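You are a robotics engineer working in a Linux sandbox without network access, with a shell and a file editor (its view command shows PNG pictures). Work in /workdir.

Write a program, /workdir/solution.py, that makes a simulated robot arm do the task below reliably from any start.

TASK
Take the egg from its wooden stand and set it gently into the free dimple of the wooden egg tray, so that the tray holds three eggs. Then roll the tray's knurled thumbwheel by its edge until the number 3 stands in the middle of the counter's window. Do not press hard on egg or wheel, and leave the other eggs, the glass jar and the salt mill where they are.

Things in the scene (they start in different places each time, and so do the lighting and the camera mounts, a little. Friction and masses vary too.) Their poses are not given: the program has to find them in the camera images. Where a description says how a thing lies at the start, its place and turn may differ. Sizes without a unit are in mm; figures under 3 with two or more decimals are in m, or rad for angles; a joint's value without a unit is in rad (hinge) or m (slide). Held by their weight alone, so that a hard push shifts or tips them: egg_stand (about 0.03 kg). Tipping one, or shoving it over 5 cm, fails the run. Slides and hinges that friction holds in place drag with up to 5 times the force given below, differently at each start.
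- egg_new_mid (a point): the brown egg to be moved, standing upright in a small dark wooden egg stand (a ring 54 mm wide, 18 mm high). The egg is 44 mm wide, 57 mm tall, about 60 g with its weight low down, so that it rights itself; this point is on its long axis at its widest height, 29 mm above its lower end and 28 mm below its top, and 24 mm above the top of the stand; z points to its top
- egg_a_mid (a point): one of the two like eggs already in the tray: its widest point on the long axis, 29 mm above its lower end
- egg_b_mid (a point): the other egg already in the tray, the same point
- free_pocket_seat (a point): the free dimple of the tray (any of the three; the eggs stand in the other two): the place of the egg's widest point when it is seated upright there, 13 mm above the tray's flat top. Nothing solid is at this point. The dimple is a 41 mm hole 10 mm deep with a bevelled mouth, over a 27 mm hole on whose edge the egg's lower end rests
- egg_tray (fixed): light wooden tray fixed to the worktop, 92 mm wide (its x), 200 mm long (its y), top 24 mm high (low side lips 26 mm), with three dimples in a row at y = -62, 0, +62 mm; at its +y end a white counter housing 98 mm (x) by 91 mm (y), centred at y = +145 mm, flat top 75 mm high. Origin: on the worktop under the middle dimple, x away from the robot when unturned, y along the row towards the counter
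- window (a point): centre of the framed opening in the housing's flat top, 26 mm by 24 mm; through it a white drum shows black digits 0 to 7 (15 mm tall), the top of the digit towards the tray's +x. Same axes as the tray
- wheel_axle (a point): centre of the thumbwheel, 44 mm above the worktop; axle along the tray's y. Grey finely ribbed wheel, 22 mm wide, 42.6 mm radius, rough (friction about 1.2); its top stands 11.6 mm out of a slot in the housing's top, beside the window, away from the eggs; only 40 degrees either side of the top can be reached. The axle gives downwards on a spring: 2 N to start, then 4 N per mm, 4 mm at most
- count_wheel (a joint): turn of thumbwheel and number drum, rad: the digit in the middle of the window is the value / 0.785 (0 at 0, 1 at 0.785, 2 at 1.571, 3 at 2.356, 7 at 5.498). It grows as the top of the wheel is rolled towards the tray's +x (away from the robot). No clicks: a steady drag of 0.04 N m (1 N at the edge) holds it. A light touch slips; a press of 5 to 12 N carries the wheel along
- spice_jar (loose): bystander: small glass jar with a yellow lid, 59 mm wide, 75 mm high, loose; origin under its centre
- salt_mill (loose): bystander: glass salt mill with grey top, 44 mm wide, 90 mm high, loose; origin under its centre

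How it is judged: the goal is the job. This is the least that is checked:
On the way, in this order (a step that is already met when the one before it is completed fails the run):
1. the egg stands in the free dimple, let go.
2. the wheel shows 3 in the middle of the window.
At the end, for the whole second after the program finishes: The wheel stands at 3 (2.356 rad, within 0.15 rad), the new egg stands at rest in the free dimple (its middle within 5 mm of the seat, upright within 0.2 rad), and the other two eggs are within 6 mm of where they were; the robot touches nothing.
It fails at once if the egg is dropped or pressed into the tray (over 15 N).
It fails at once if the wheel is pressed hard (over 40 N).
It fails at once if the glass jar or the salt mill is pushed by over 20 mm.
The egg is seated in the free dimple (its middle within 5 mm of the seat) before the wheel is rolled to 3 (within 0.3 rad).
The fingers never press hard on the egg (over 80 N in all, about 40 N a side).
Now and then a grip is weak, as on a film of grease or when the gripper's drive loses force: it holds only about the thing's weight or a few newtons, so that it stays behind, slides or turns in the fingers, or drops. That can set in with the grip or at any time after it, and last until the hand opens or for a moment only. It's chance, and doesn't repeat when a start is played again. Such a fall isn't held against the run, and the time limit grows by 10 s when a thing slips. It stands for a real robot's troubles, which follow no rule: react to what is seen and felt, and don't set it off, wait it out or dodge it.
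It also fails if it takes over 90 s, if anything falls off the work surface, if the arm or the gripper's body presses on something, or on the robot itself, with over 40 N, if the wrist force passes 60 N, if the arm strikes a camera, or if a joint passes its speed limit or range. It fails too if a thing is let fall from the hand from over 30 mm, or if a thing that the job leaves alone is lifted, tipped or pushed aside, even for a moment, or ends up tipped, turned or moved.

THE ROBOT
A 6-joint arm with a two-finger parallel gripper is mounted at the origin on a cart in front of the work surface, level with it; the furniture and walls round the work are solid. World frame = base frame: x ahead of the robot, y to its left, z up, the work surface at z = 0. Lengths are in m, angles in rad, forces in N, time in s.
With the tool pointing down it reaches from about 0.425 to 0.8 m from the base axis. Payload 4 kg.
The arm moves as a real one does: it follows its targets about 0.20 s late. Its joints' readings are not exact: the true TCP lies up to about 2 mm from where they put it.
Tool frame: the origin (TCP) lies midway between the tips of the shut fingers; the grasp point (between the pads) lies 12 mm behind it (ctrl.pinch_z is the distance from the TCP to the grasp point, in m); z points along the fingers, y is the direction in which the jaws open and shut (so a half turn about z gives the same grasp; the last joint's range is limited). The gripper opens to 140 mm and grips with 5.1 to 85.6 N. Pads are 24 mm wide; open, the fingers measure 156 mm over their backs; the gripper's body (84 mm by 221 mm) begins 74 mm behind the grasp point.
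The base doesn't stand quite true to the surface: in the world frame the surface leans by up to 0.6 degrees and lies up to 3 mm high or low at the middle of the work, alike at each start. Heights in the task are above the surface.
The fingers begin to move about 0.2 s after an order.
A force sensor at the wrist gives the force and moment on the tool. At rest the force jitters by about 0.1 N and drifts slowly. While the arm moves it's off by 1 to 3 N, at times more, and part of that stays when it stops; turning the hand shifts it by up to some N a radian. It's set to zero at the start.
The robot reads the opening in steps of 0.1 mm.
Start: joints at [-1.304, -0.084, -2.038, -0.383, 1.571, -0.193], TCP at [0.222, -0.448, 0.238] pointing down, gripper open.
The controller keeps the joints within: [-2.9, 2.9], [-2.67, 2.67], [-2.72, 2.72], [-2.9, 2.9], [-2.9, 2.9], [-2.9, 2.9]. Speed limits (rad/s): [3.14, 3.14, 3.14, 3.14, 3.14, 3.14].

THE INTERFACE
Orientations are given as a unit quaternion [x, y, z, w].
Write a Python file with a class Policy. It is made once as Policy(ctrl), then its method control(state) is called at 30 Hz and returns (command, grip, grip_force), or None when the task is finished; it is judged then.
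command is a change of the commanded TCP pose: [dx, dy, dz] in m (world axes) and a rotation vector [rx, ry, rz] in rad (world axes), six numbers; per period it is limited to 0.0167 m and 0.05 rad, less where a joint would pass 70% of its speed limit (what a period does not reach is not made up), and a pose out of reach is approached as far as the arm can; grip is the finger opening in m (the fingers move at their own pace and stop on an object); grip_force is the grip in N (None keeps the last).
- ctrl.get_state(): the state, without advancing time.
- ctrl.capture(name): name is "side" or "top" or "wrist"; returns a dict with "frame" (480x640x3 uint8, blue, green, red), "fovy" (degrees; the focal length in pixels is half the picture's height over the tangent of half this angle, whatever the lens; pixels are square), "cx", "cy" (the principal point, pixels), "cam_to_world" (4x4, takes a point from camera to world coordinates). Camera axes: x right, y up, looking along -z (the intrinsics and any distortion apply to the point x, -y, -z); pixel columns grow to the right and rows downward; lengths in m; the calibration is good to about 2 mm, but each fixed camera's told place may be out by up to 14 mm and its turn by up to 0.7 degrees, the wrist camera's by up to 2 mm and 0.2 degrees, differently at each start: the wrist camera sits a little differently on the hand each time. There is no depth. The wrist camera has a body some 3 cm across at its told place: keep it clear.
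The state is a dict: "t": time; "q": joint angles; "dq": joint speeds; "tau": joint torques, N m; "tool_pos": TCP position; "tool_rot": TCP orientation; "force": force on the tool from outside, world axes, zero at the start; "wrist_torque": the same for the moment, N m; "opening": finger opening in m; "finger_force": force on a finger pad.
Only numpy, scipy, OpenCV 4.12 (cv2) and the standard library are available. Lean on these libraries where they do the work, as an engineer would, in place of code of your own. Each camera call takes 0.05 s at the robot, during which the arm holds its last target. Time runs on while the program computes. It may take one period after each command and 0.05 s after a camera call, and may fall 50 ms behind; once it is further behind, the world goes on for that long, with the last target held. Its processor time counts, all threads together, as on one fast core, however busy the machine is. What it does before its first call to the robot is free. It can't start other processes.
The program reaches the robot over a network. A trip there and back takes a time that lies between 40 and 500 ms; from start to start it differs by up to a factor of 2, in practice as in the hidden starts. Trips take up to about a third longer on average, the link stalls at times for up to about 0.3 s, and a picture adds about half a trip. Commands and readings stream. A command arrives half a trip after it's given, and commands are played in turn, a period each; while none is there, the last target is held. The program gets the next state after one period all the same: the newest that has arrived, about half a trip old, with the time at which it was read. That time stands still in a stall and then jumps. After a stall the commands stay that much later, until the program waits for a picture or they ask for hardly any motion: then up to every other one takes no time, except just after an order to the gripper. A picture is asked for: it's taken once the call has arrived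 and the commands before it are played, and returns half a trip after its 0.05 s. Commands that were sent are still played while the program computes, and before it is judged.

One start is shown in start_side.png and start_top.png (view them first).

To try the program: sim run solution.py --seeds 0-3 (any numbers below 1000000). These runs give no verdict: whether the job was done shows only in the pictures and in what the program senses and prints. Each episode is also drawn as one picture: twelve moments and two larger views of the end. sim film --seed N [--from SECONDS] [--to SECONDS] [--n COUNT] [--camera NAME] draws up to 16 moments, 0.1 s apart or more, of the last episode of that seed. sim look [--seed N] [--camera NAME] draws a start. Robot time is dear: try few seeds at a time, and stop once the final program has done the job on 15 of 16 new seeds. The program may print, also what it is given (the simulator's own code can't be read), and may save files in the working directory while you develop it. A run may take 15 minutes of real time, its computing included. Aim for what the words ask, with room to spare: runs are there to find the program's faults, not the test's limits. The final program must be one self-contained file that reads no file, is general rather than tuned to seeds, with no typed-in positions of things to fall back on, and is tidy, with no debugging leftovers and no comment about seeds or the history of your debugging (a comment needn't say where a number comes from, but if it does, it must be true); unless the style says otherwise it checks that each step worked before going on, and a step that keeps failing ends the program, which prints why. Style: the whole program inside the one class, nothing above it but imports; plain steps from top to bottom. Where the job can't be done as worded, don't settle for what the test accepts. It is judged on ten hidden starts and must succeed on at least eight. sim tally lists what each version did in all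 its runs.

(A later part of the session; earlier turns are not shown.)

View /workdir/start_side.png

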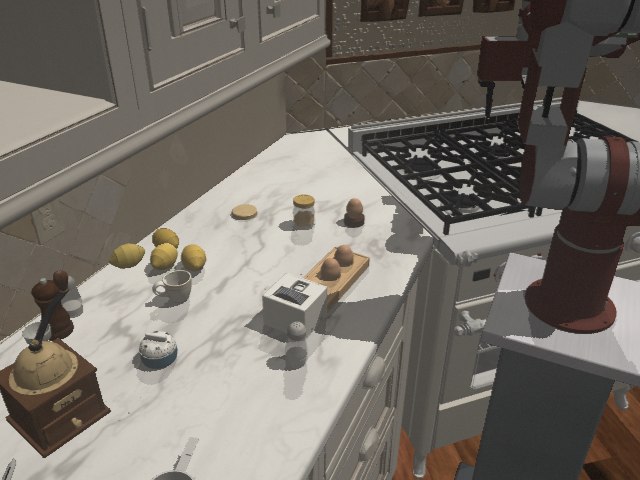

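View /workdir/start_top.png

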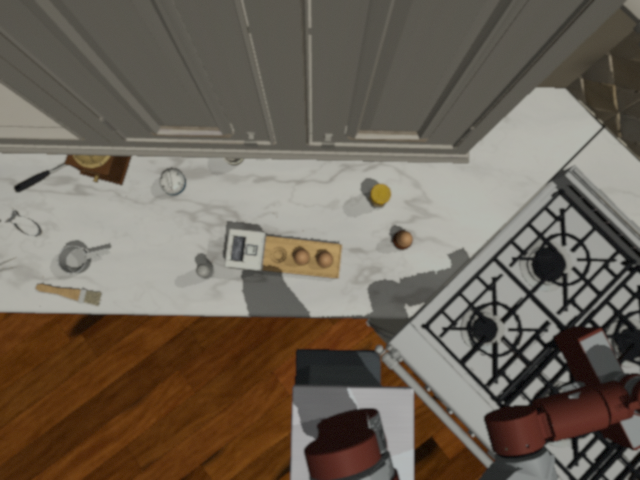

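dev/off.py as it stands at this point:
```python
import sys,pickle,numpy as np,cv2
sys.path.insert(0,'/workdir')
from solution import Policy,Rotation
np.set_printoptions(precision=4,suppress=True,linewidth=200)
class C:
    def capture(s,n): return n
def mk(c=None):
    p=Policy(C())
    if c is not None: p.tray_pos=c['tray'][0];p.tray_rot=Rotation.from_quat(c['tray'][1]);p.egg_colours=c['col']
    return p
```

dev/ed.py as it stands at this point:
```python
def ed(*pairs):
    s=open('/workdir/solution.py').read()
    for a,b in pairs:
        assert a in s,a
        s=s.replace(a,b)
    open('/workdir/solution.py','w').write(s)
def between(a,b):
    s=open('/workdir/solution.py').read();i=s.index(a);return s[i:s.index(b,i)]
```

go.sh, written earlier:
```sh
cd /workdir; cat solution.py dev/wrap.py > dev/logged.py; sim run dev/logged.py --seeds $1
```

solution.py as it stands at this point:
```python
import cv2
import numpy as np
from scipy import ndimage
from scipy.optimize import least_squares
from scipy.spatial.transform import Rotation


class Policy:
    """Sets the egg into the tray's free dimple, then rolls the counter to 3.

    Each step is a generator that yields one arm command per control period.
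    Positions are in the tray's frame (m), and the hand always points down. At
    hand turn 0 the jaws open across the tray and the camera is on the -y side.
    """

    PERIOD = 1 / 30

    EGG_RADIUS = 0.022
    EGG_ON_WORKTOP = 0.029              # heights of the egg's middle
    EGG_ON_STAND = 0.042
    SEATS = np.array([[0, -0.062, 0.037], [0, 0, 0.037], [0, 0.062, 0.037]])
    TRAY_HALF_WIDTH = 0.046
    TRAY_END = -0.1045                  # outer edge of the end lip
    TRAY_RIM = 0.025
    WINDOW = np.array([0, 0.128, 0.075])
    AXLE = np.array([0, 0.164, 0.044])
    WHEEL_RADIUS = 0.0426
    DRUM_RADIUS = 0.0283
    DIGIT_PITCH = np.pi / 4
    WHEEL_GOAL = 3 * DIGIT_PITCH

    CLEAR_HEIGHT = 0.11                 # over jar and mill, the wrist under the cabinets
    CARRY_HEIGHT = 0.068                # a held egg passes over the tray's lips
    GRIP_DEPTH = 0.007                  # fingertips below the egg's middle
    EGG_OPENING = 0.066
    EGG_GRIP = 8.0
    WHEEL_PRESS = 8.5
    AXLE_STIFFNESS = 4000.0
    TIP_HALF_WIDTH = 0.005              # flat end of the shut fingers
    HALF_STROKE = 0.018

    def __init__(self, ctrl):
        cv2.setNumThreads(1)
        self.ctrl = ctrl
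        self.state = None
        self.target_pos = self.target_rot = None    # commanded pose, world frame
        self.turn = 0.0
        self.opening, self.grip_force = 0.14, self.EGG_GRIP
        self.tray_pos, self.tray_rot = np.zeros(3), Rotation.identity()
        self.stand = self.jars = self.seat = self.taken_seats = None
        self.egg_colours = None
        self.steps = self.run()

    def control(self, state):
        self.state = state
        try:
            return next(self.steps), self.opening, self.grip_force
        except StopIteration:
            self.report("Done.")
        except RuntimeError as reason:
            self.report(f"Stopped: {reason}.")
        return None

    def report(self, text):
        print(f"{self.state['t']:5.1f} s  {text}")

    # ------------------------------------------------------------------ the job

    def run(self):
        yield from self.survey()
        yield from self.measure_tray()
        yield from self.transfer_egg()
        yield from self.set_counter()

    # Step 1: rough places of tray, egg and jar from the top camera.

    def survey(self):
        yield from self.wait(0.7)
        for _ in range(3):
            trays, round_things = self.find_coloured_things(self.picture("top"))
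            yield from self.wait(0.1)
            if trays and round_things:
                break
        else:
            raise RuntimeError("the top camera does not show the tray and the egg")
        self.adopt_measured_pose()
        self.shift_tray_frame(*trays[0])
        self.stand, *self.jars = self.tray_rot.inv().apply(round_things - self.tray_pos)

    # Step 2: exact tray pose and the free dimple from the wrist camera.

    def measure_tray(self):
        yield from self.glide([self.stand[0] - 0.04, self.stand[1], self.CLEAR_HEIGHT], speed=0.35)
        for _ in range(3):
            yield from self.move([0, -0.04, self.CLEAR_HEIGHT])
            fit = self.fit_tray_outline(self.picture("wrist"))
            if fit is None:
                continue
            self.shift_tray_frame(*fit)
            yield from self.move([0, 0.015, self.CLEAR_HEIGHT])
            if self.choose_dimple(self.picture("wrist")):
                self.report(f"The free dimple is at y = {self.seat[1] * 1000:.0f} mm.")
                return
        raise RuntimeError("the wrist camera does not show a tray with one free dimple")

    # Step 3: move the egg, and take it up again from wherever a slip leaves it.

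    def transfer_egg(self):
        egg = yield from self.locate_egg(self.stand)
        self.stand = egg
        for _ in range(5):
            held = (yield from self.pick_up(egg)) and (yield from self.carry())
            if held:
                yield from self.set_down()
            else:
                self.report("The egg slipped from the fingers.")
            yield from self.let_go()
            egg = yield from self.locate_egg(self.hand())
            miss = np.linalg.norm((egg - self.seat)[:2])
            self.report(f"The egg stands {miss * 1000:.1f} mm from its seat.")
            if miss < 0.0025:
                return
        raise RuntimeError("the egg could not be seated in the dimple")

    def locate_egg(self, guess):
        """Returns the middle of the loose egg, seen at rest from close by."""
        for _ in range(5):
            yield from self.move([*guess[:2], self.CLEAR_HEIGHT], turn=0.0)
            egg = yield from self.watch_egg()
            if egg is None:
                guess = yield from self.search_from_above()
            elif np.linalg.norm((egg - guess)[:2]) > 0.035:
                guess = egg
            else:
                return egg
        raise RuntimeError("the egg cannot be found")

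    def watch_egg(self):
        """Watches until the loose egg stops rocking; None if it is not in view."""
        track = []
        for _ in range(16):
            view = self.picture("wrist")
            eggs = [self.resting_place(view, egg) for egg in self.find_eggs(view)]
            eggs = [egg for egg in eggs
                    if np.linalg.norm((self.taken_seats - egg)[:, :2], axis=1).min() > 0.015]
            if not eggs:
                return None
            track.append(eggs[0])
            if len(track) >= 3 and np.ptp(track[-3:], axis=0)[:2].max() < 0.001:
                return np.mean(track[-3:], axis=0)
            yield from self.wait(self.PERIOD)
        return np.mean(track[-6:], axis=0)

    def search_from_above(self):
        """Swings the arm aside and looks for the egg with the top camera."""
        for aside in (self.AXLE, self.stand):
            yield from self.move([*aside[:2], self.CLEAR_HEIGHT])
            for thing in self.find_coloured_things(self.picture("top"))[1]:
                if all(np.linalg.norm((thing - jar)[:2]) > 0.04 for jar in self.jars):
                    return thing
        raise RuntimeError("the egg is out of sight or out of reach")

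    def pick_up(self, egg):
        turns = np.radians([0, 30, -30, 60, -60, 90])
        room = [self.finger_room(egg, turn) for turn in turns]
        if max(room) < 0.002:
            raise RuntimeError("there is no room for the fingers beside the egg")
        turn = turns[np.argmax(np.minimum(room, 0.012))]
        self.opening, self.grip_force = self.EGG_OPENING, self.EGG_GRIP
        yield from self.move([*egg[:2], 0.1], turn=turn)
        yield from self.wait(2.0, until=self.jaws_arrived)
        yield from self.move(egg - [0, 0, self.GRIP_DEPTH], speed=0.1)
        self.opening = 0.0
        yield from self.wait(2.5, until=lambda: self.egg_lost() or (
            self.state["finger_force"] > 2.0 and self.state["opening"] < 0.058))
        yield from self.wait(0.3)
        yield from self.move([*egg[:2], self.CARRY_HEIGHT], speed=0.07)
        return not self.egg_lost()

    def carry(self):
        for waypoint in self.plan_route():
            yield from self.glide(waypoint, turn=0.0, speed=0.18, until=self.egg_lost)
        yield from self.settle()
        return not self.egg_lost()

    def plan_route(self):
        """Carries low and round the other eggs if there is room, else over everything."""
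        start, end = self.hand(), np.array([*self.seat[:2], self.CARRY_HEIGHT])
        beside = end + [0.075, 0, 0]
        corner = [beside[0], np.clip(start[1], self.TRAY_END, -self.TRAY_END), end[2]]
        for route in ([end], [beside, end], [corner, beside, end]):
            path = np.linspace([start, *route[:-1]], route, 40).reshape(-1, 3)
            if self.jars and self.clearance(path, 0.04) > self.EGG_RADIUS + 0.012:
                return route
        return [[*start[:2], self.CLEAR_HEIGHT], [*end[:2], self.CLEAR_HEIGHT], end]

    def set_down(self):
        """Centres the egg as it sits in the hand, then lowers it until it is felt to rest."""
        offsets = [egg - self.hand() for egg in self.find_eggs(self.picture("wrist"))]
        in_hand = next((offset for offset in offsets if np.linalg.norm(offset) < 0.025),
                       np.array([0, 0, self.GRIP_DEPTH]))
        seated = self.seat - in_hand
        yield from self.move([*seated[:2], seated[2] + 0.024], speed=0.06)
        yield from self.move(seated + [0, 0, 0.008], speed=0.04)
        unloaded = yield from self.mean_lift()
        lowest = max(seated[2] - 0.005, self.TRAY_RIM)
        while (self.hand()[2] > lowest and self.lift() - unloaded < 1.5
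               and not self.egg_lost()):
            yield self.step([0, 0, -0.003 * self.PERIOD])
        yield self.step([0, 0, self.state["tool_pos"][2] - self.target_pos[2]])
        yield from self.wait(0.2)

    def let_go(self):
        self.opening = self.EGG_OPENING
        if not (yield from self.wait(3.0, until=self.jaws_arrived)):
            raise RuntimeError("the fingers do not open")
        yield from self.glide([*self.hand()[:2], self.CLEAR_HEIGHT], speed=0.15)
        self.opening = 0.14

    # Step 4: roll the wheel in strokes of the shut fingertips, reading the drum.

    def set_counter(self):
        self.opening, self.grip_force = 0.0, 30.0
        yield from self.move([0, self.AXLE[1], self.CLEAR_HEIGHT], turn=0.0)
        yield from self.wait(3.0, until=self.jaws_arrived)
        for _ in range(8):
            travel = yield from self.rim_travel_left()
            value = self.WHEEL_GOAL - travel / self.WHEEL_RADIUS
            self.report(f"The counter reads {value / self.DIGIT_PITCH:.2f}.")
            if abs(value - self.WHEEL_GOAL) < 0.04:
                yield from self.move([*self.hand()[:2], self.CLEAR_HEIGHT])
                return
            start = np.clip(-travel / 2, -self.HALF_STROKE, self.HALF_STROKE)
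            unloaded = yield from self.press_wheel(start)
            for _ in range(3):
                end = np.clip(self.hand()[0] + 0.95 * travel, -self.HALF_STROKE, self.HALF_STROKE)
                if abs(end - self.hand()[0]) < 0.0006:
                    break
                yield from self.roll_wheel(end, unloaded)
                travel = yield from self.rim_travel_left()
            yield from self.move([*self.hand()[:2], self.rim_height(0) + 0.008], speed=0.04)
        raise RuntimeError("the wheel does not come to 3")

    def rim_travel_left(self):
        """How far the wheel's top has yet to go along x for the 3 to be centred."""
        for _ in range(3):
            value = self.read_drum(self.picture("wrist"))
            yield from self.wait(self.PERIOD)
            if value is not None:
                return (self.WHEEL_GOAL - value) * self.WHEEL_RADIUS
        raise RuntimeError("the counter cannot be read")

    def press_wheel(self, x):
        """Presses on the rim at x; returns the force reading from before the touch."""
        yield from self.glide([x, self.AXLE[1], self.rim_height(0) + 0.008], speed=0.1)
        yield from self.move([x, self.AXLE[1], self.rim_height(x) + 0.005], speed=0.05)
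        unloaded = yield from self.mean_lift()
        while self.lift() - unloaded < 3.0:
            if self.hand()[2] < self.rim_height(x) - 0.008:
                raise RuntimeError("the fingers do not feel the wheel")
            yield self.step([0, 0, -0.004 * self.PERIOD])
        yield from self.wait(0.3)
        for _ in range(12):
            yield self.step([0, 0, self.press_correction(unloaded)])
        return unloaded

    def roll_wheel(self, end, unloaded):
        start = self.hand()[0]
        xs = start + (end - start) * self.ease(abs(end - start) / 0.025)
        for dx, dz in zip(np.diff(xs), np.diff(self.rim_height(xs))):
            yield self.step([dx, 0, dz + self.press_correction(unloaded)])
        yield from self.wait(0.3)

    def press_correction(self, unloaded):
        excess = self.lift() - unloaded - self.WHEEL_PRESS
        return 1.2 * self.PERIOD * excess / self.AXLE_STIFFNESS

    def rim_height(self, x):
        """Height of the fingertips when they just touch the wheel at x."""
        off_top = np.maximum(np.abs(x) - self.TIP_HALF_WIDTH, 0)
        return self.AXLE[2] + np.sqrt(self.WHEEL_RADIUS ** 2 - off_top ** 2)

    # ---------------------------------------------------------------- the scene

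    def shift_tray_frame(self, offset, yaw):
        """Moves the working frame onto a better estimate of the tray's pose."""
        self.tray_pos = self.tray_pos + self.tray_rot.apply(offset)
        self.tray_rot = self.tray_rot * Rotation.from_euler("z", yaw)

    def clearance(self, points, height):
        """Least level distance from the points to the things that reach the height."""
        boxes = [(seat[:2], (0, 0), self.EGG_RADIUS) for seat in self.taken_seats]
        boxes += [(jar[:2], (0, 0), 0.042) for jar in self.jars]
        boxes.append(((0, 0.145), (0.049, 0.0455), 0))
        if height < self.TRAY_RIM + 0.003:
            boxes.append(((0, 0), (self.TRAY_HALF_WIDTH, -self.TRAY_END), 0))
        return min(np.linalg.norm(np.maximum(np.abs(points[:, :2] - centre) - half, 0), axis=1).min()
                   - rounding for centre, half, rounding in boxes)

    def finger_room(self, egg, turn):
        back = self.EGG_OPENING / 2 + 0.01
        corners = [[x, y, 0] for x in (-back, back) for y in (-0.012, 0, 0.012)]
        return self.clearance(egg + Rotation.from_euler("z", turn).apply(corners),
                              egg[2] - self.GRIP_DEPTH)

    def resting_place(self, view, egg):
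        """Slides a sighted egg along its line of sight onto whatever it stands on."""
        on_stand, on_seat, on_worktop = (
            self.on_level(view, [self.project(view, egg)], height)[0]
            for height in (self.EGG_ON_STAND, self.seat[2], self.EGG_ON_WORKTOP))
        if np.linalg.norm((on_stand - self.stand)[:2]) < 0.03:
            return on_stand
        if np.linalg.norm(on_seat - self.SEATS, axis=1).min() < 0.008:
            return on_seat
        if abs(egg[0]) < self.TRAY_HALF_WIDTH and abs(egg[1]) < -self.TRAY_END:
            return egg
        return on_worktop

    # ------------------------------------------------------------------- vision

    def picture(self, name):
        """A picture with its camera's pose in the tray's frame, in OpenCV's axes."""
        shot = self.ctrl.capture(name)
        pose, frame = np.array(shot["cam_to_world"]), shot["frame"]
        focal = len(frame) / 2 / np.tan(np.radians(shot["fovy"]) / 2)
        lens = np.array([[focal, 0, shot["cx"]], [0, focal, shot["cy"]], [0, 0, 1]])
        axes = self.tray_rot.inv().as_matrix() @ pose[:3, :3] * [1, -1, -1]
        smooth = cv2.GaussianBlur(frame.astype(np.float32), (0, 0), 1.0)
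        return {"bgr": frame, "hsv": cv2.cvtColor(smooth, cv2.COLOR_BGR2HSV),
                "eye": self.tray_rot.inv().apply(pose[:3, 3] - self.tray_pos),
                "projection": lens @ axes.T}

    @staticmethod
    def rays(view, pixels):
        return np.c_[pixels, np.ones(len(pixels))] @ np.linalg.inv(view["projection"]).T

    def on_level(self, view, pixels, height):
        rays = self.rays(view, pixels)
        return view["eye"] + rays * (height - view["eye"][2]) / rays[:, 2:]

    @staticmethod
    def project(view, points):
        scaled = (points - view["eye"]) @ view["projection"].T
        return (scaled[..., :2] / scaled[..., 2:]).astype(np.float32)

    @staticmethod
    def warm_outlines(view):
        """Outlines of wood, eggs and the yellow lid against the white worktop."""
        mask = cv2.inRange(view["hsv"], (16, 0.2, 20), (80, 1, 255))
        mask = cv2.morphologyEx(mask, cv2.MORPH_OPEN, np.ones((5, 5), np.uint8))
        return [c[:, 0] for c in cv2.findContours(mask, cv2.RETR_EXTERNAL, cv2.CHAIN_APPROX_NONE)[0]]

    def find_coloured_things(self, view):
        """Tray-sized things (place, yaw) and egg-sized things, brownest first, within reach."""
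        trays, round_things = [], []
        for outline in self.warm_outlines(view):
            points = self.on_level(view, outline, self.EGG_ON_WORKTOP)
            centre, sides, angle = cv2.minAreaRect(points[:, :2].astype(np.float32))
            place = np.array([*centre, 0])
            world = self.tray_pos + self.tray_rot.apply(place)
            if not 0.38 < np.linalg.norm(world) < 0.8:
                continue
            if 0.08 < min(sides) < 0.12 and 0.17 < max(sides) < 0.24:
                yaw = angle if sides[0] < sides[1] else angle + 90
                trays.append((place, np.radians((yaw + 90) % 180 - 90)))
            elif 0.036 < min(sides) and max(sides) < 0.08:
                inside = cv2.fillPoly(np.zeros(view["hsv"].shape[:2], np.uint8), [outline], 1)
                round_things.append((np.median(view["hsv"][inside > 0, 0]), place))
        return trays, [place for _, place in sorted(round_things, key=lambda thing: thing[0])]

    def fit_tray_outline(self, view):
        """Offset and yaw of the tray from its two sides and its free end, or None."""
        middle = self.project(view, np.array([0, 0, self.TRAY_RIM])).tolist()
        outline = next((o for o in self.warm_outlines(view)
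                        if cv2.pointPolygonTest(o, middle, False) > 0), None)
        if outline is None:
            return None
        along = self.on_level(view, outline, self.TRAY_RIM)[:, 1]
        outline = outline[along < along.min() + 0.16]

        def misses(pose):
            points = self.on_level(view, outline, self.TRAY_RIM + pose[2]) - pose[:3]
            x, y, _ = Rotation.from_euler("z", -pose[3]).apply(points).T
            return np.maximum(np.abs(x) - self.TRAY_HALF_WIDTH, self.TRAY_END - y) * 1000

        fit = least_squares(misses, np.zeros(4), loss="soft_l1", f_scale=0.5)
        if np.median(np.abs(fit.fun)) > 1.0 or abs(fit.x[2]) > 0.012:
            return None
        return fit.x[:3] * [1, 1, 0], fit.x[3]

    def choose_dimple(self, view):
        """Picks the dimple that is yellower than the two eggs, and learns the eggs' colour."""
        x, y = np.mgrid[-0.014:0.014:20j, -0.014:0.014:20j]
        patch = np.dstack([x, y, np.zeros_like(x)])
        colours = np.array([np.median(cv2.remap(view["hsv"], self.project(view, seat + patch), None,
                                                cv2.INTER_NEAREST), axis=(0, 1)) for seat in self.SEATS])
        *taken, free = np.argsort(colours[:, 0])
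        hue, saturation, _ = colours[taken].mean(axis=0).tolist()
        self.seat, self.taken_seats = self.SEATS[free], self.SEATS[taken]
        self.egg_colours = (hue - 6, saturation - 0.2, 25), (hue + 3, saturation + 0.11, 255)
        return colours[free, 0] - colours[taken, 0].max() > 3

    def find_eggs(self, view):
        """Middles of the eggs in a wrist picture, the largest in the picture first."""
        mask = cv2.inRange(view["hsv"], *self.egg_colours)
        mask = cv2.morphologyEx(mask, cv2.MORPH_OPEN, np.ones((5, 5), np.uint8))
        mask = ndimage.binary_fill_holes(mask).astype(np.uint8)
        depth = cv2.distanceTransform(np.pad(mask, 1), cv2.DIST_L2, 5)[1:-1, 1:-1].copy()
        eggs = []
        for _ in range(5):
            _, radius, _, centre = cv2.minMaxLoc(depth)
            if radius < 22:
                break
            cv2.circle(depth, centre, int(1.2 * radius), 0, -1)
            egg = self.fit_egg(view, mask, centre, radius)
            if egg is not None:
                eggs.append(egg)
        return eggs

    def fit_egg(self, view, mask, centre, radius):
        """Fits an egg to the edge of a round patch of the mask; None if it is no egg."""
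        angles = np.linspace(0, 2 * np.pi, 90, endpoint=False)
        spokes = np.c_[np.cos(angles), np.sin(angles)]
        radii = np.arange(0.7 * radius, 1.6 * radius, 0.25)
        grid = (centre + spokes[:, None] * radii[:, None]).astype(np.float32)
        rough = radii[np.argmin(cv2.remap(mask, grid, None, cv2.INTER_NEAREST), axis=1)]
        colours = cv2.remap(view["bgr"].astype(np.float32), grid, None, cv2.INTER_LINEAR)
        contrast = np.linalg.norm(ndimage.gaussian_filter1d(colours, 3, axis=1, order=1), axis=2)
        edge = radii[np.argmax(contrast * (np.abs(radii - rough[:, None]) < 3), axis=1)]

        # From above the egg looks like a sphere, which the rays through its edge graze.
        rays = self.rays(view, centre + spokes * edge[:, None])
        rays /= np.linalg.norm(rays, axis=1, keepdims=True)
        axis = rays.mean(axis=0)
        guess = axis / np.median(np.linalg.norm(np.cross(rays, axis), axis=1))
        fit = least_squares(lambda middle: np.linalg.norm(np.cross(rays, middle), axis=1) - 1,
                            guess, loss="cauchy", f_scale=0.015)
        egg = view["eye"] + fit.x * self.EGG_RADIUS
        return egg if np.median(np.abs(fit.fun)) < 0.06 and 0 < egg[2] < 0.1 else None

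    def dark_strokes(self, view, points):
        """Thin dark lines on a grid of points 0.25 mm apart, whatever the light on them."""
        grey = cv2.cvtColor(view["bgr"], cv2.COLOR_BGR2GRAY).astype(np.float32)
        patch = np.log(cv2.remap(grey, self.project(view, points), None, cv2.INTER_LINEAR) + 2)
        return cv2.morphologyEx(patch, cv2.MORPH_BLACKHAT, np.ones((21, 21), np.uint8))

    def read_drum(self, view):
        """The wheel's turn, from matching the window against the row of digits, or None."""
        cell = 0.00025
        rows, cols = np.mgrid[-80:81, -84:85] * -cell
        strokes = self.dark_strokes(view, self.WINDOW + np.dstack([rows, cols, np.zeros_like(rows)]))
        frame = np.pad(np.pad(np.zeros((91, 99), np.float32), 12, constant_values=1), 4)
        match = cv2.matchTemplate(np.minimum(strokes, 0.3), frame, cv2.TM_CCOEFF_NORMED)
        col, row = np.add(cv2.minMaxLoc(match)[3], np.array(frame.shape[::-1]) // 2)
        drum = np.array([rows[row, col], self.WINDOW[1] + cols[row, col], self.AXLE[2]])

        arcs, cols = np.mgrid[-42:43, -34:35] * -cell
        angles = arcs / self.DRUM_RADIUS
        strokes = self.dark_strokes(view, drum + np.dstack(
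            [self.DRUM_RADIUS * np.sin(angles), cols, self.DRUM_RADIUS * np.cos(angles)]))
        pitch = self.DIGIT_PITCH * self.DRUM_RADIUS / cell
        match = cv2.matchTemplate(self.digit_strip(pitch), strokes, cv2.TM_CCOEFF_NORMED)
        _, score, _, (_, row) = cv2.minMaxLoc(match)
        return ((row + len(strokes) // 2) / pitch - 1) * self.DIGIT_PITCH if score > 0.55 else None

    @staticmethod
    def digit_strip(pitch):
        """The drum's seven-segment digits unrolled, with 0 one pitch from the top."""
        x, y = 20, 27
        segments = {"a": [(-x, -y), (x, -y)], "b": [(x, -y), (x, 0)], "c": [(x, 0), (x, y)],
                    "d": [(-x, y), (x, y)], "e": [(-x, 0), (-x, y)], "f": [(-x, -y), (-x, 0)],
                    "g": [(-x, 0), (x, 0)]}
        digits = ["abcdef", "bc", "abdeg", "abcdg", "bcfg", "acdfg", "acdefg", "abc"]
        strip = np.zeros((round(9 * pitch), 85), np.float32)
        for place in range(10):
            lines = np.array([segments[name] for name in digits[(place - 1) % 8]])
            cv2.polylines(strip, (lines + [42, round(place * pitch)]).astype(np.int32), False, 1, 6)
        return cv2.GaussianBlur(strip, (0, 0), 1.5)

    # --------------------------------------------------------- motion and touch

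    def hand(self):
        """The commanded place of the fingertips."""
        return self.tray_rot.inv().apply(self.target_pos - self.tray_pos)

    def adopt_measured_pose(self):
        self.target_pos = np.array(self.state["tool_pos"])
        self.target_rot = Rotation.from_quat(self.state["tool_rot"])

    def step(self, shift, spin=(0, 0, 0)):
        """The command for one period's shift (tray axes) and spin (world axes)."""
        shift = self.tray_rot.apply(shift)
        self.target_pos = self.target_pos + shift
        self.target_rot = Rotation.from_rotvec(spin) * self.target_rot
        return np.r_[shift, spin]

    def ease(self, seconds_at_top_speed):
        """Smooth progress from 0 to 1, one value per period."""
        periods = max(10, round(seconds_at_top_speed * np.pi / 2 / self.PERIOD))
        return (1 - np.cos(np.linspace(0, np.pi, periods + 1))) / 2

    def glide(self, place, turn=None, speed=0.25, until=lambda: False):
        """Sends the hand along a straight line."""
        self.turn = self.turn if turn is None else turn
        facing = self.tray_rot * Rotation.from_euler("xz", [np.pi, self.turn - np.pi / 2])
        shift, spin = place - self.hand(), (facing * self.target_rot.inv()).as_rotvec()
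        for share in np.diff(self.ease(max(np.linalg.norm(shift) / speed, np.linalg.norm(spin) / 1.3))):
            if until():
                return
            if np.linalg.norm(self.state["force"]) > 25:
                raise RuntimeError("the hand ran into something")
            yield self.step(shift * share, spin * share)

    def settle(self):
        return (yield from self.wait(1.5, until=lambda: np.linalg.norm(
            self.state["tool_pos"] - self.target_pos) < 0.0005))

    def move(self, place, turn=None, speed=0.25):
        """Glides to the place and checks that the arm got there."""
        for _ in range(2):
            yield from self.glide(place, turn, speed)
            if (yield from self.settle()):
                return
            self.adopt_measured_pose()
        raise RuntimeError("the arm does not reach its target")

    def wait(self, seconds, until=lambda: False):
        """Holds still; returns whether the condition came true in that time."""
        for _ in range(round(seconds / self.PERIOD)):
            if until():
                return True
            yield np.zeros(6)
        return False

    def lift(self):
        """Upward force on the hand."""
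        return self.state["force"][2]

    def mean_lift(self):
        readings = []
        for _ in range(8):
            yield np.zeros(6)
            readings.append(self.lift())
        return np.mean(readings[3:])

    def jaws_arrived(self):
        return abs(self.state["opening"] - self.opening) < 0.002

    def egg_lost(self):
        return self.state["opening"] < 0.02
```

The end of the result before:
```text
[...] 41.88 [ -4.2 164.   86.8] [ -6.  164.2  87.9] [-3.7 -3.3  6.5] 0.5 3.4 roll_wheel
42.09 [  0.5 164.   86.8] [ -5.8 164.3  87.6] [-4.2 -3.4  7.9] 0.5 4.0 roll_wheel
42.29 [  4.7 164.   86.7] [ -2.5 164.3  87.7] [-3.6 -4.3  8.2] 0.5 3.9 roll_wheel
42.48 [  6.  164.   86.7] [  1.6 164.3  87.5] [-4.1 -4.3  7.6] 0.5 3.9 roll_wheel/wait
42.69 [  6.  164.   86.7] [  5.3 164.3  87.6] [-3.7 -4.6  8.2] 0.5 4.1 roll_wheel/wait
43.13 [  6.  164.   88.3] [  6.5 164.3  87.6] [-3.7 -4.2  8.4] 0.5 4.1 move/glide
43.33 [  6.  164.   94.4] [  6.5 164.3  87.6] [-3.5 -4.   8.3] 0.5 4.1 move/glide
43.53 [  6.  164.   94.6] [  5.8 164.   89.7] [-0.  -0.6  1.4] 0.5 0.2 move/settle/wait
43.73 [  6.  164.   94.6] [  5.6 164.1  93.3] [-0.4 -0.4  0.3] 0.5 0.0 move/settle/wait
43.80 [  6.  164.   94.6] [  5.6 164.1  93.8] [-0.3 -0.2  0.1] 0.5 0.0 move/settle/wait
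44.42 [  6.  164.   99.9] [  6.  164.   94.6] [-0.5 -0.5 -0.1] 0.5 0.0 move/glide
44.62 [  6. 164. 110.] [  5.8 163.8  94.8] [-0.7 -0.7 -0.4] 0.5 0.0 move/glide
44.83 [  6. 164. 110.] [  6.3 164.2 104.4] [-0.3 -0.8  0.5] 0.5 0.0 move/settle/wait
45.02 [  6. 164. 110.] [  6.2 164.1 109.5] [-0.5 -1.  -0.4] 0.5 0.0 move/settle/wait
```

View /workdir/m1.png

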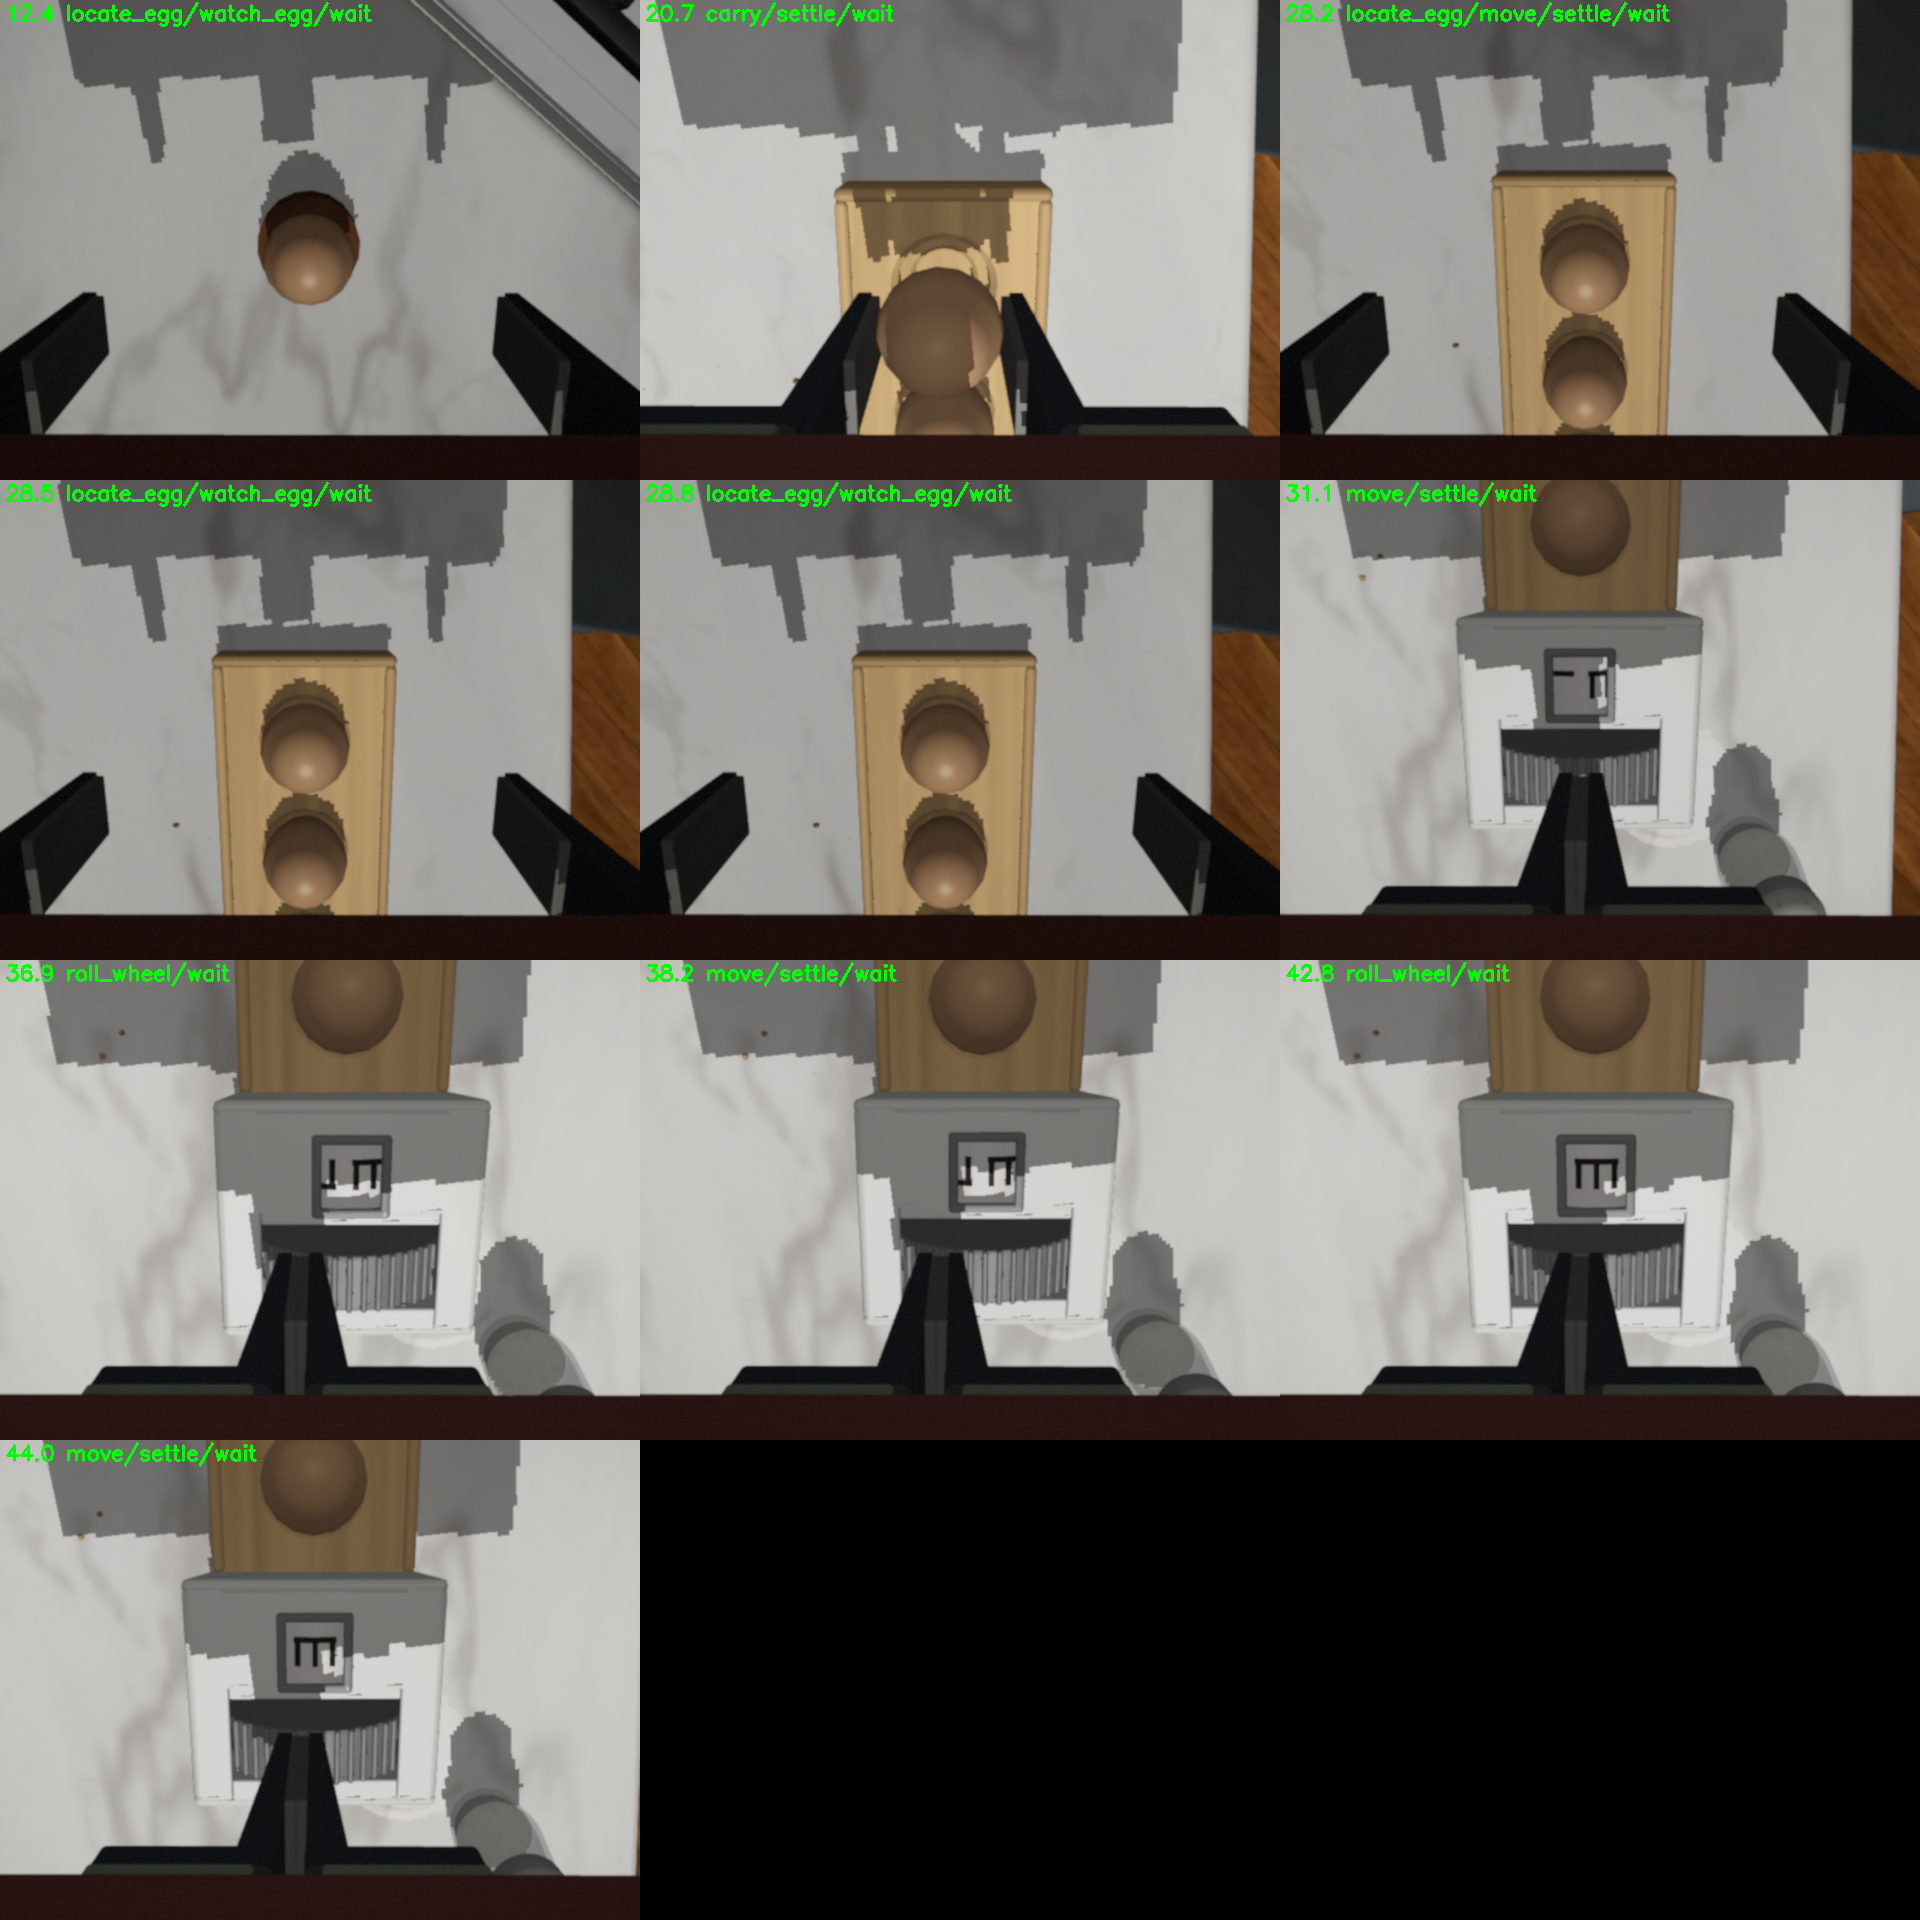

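```bash
cd /workdir; cat > dev/t3.py <<'E'
from off import *
for fn in sys.argv[1:]:
  print(fn);last=None
  for c in pickle.load(open(fn,'rb'))[2:]:
    if c['col'] is None or (last is not None and np.allclose(last,c['st']['tool_pos'],atol=1e-3)): continue
    last=c['st']['tool_pos'];p=mk(c);v=p.picture(c)
    print(c['tag'][:20],v['eye']*1000//1,[(np.round(e*1000,1).tolist(),np.round(p.on_level(v,[p.project(v,e)],.037)[0,:2]*1000,1).tolist()) for e in p.find_eggs(v)])
E
python3 dev/t3.py data/r_49_15.pkl
cat > dev/e2.py <<'E'
from ed import *
ed(('TIP_HALF_WIDTH = 0.005 ','TIP_HALF_WIDTH = 0.007 '),
('self.rim_height(0) + 0.008','self.rim_height(0) + 0.01'),('self.rim_height(x) + 0.005','self.rim_height(x) + 0.007'),
('''            yield from self.move([*guess[:2], self.CLEAR_HEIGHT], turn=0.0)
''','''            yield from self.move([guess[0], guess[1] + 0.055, self.CLEAR_HEIGHT], turn=0.0)
'''),('seen at rest from close by','seen at rest from straight above'))
E
python3 dev/e2.py; sh dev/go.sh 4-6
```

```text
data/r_49_15.pkl
11.8 locate_egg/move [ 140. -440.  291.] [([143.7, -365.4, 39.6], [143.7, -364.6])]
20.7 carry/settle/wa [  -5. -140.  249.] [([0.3, -61.4, 73.8], [1.4, -45.0])]
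28.2 locate_egg/move [  -6. -140.  290.] [([-0.5, -59.4, 36.0], [-0.5, -59.8]), ([-0.3, 1.9, 36.9], [-0.3, 1.8])]
31.1 move/settle/wai [ -5.  86. 290.] [([1.4, 62.6, 35.9], [1.4, 62.7])]
36.9 roll_wheel/wait [ 13.  87. 267.] [([1.2, 62.4, 36.6], [1.2, 62.5])]
38.2 move/settle/wai [ 13.  86. 275.] [([1.2, 62.4, 36.5], [1.2, 62.5])]
42.8 roll_wheel/wait [  1.  87. 268.] [([1.3, 62.5, 36.1], [1.3, 62.6])]
44.0 move/settle/wai [  1.  86. 275.] [([1.3, 62.5, 36.1], [1.3, 62.6])]
seed 4: ran (49.06 s)
  peaks (forces smoothed over 0.04 s; joint_speed as a share of its limit): {'wrist_N': 11.8, 'joint_speed': 0.41}
  printed:
      8.2 s  The free dimple is at y = 62 mm.
       inhand [array([ 0.0008, -0.0006,  0.0057])]
     30.1 s  The egg stands 1.2 mm from its seat.
     31.6 s  The counter reads 1.17.
     39.1 s  The counter reads 2.30.
     46.8 s  The counter reads 2.99.
     47.7 s  Done.
    /workdir/data/r_50_10.pkl [0.497 0.1   0.   ] -0.24154702120109803 [ 0.1873 -0.3678  0.042 ] [array([ 0.1893, -0.0989,  0.    ])]
seed 5: ran (68.26 s)
  peaks (forces smoothed over 0.04 s; joint_speed as a share of its limit): {'wrist_N': 9.03, 'joint_speed': 0.39}
  printed:
      7.6 s  The free dimple is at y = 0 mm.
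     16.2 s  The egg slipped from the fingers.
     18.9 s  The egg stands 257.7 mm from its seat.
       inhand [array([ 0.0003, -0.    ,  0.0061])]
     35.2 s  The egg stands 2.6 mm from its seat.
       inhand [array([0.0001, 0.0005, 0.0023])]
     48.8 s  The egg stands 2.5 mm from its seat.
     50.7 s  The counter reads 1.02.
     58.5 s  The counter reads 2.12.
     66.1 s  The counter reads 2.96.
     66.8 s  Done.
    /workdir/data/r_49_13.pkl [0.488  0.1346 0.    ] -0.1221020553043851 [ 0.0207 -0.256   0.042 ] [array([ 0.1963, -0.1513,  0.    ])]
seed 6: ran (42.94 s)
  peaks (forces smoothed over 0.04 s; joint_speed as a share of its limit): {'wrist_N': 8.64, 'joint_speed': 0.34}
  printed:
      7.1 s  The free dimple is at y = -62 mm.
       inhand [array([-0.0001, -0.0005,  0.0081])]
     24.7 s  The egg stands 1.2 mm from its seat.
     26.9 s  The counter reads 1.53.
     34.7 s  The counter reads 2.62.
     40.8 s  The counter reads 2.99.
     41.5 s  Done.
    /workdir/data/r_57_-3.pkl [ 0.567 -0.025  0.   ] 0.009438588527486235 [-0.0071 -0.188   0.042 ] [array([ 0.1031, -0.1571,  0.    ])]
seed 4 drawn, picture: /workdir/pics/film_7_4.png
seed 5 drawn, picture: /workdir/pics/film_7_5.png
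seed 6 drawn, picture: /workdir/pics/film_7_6.png
3 run
```

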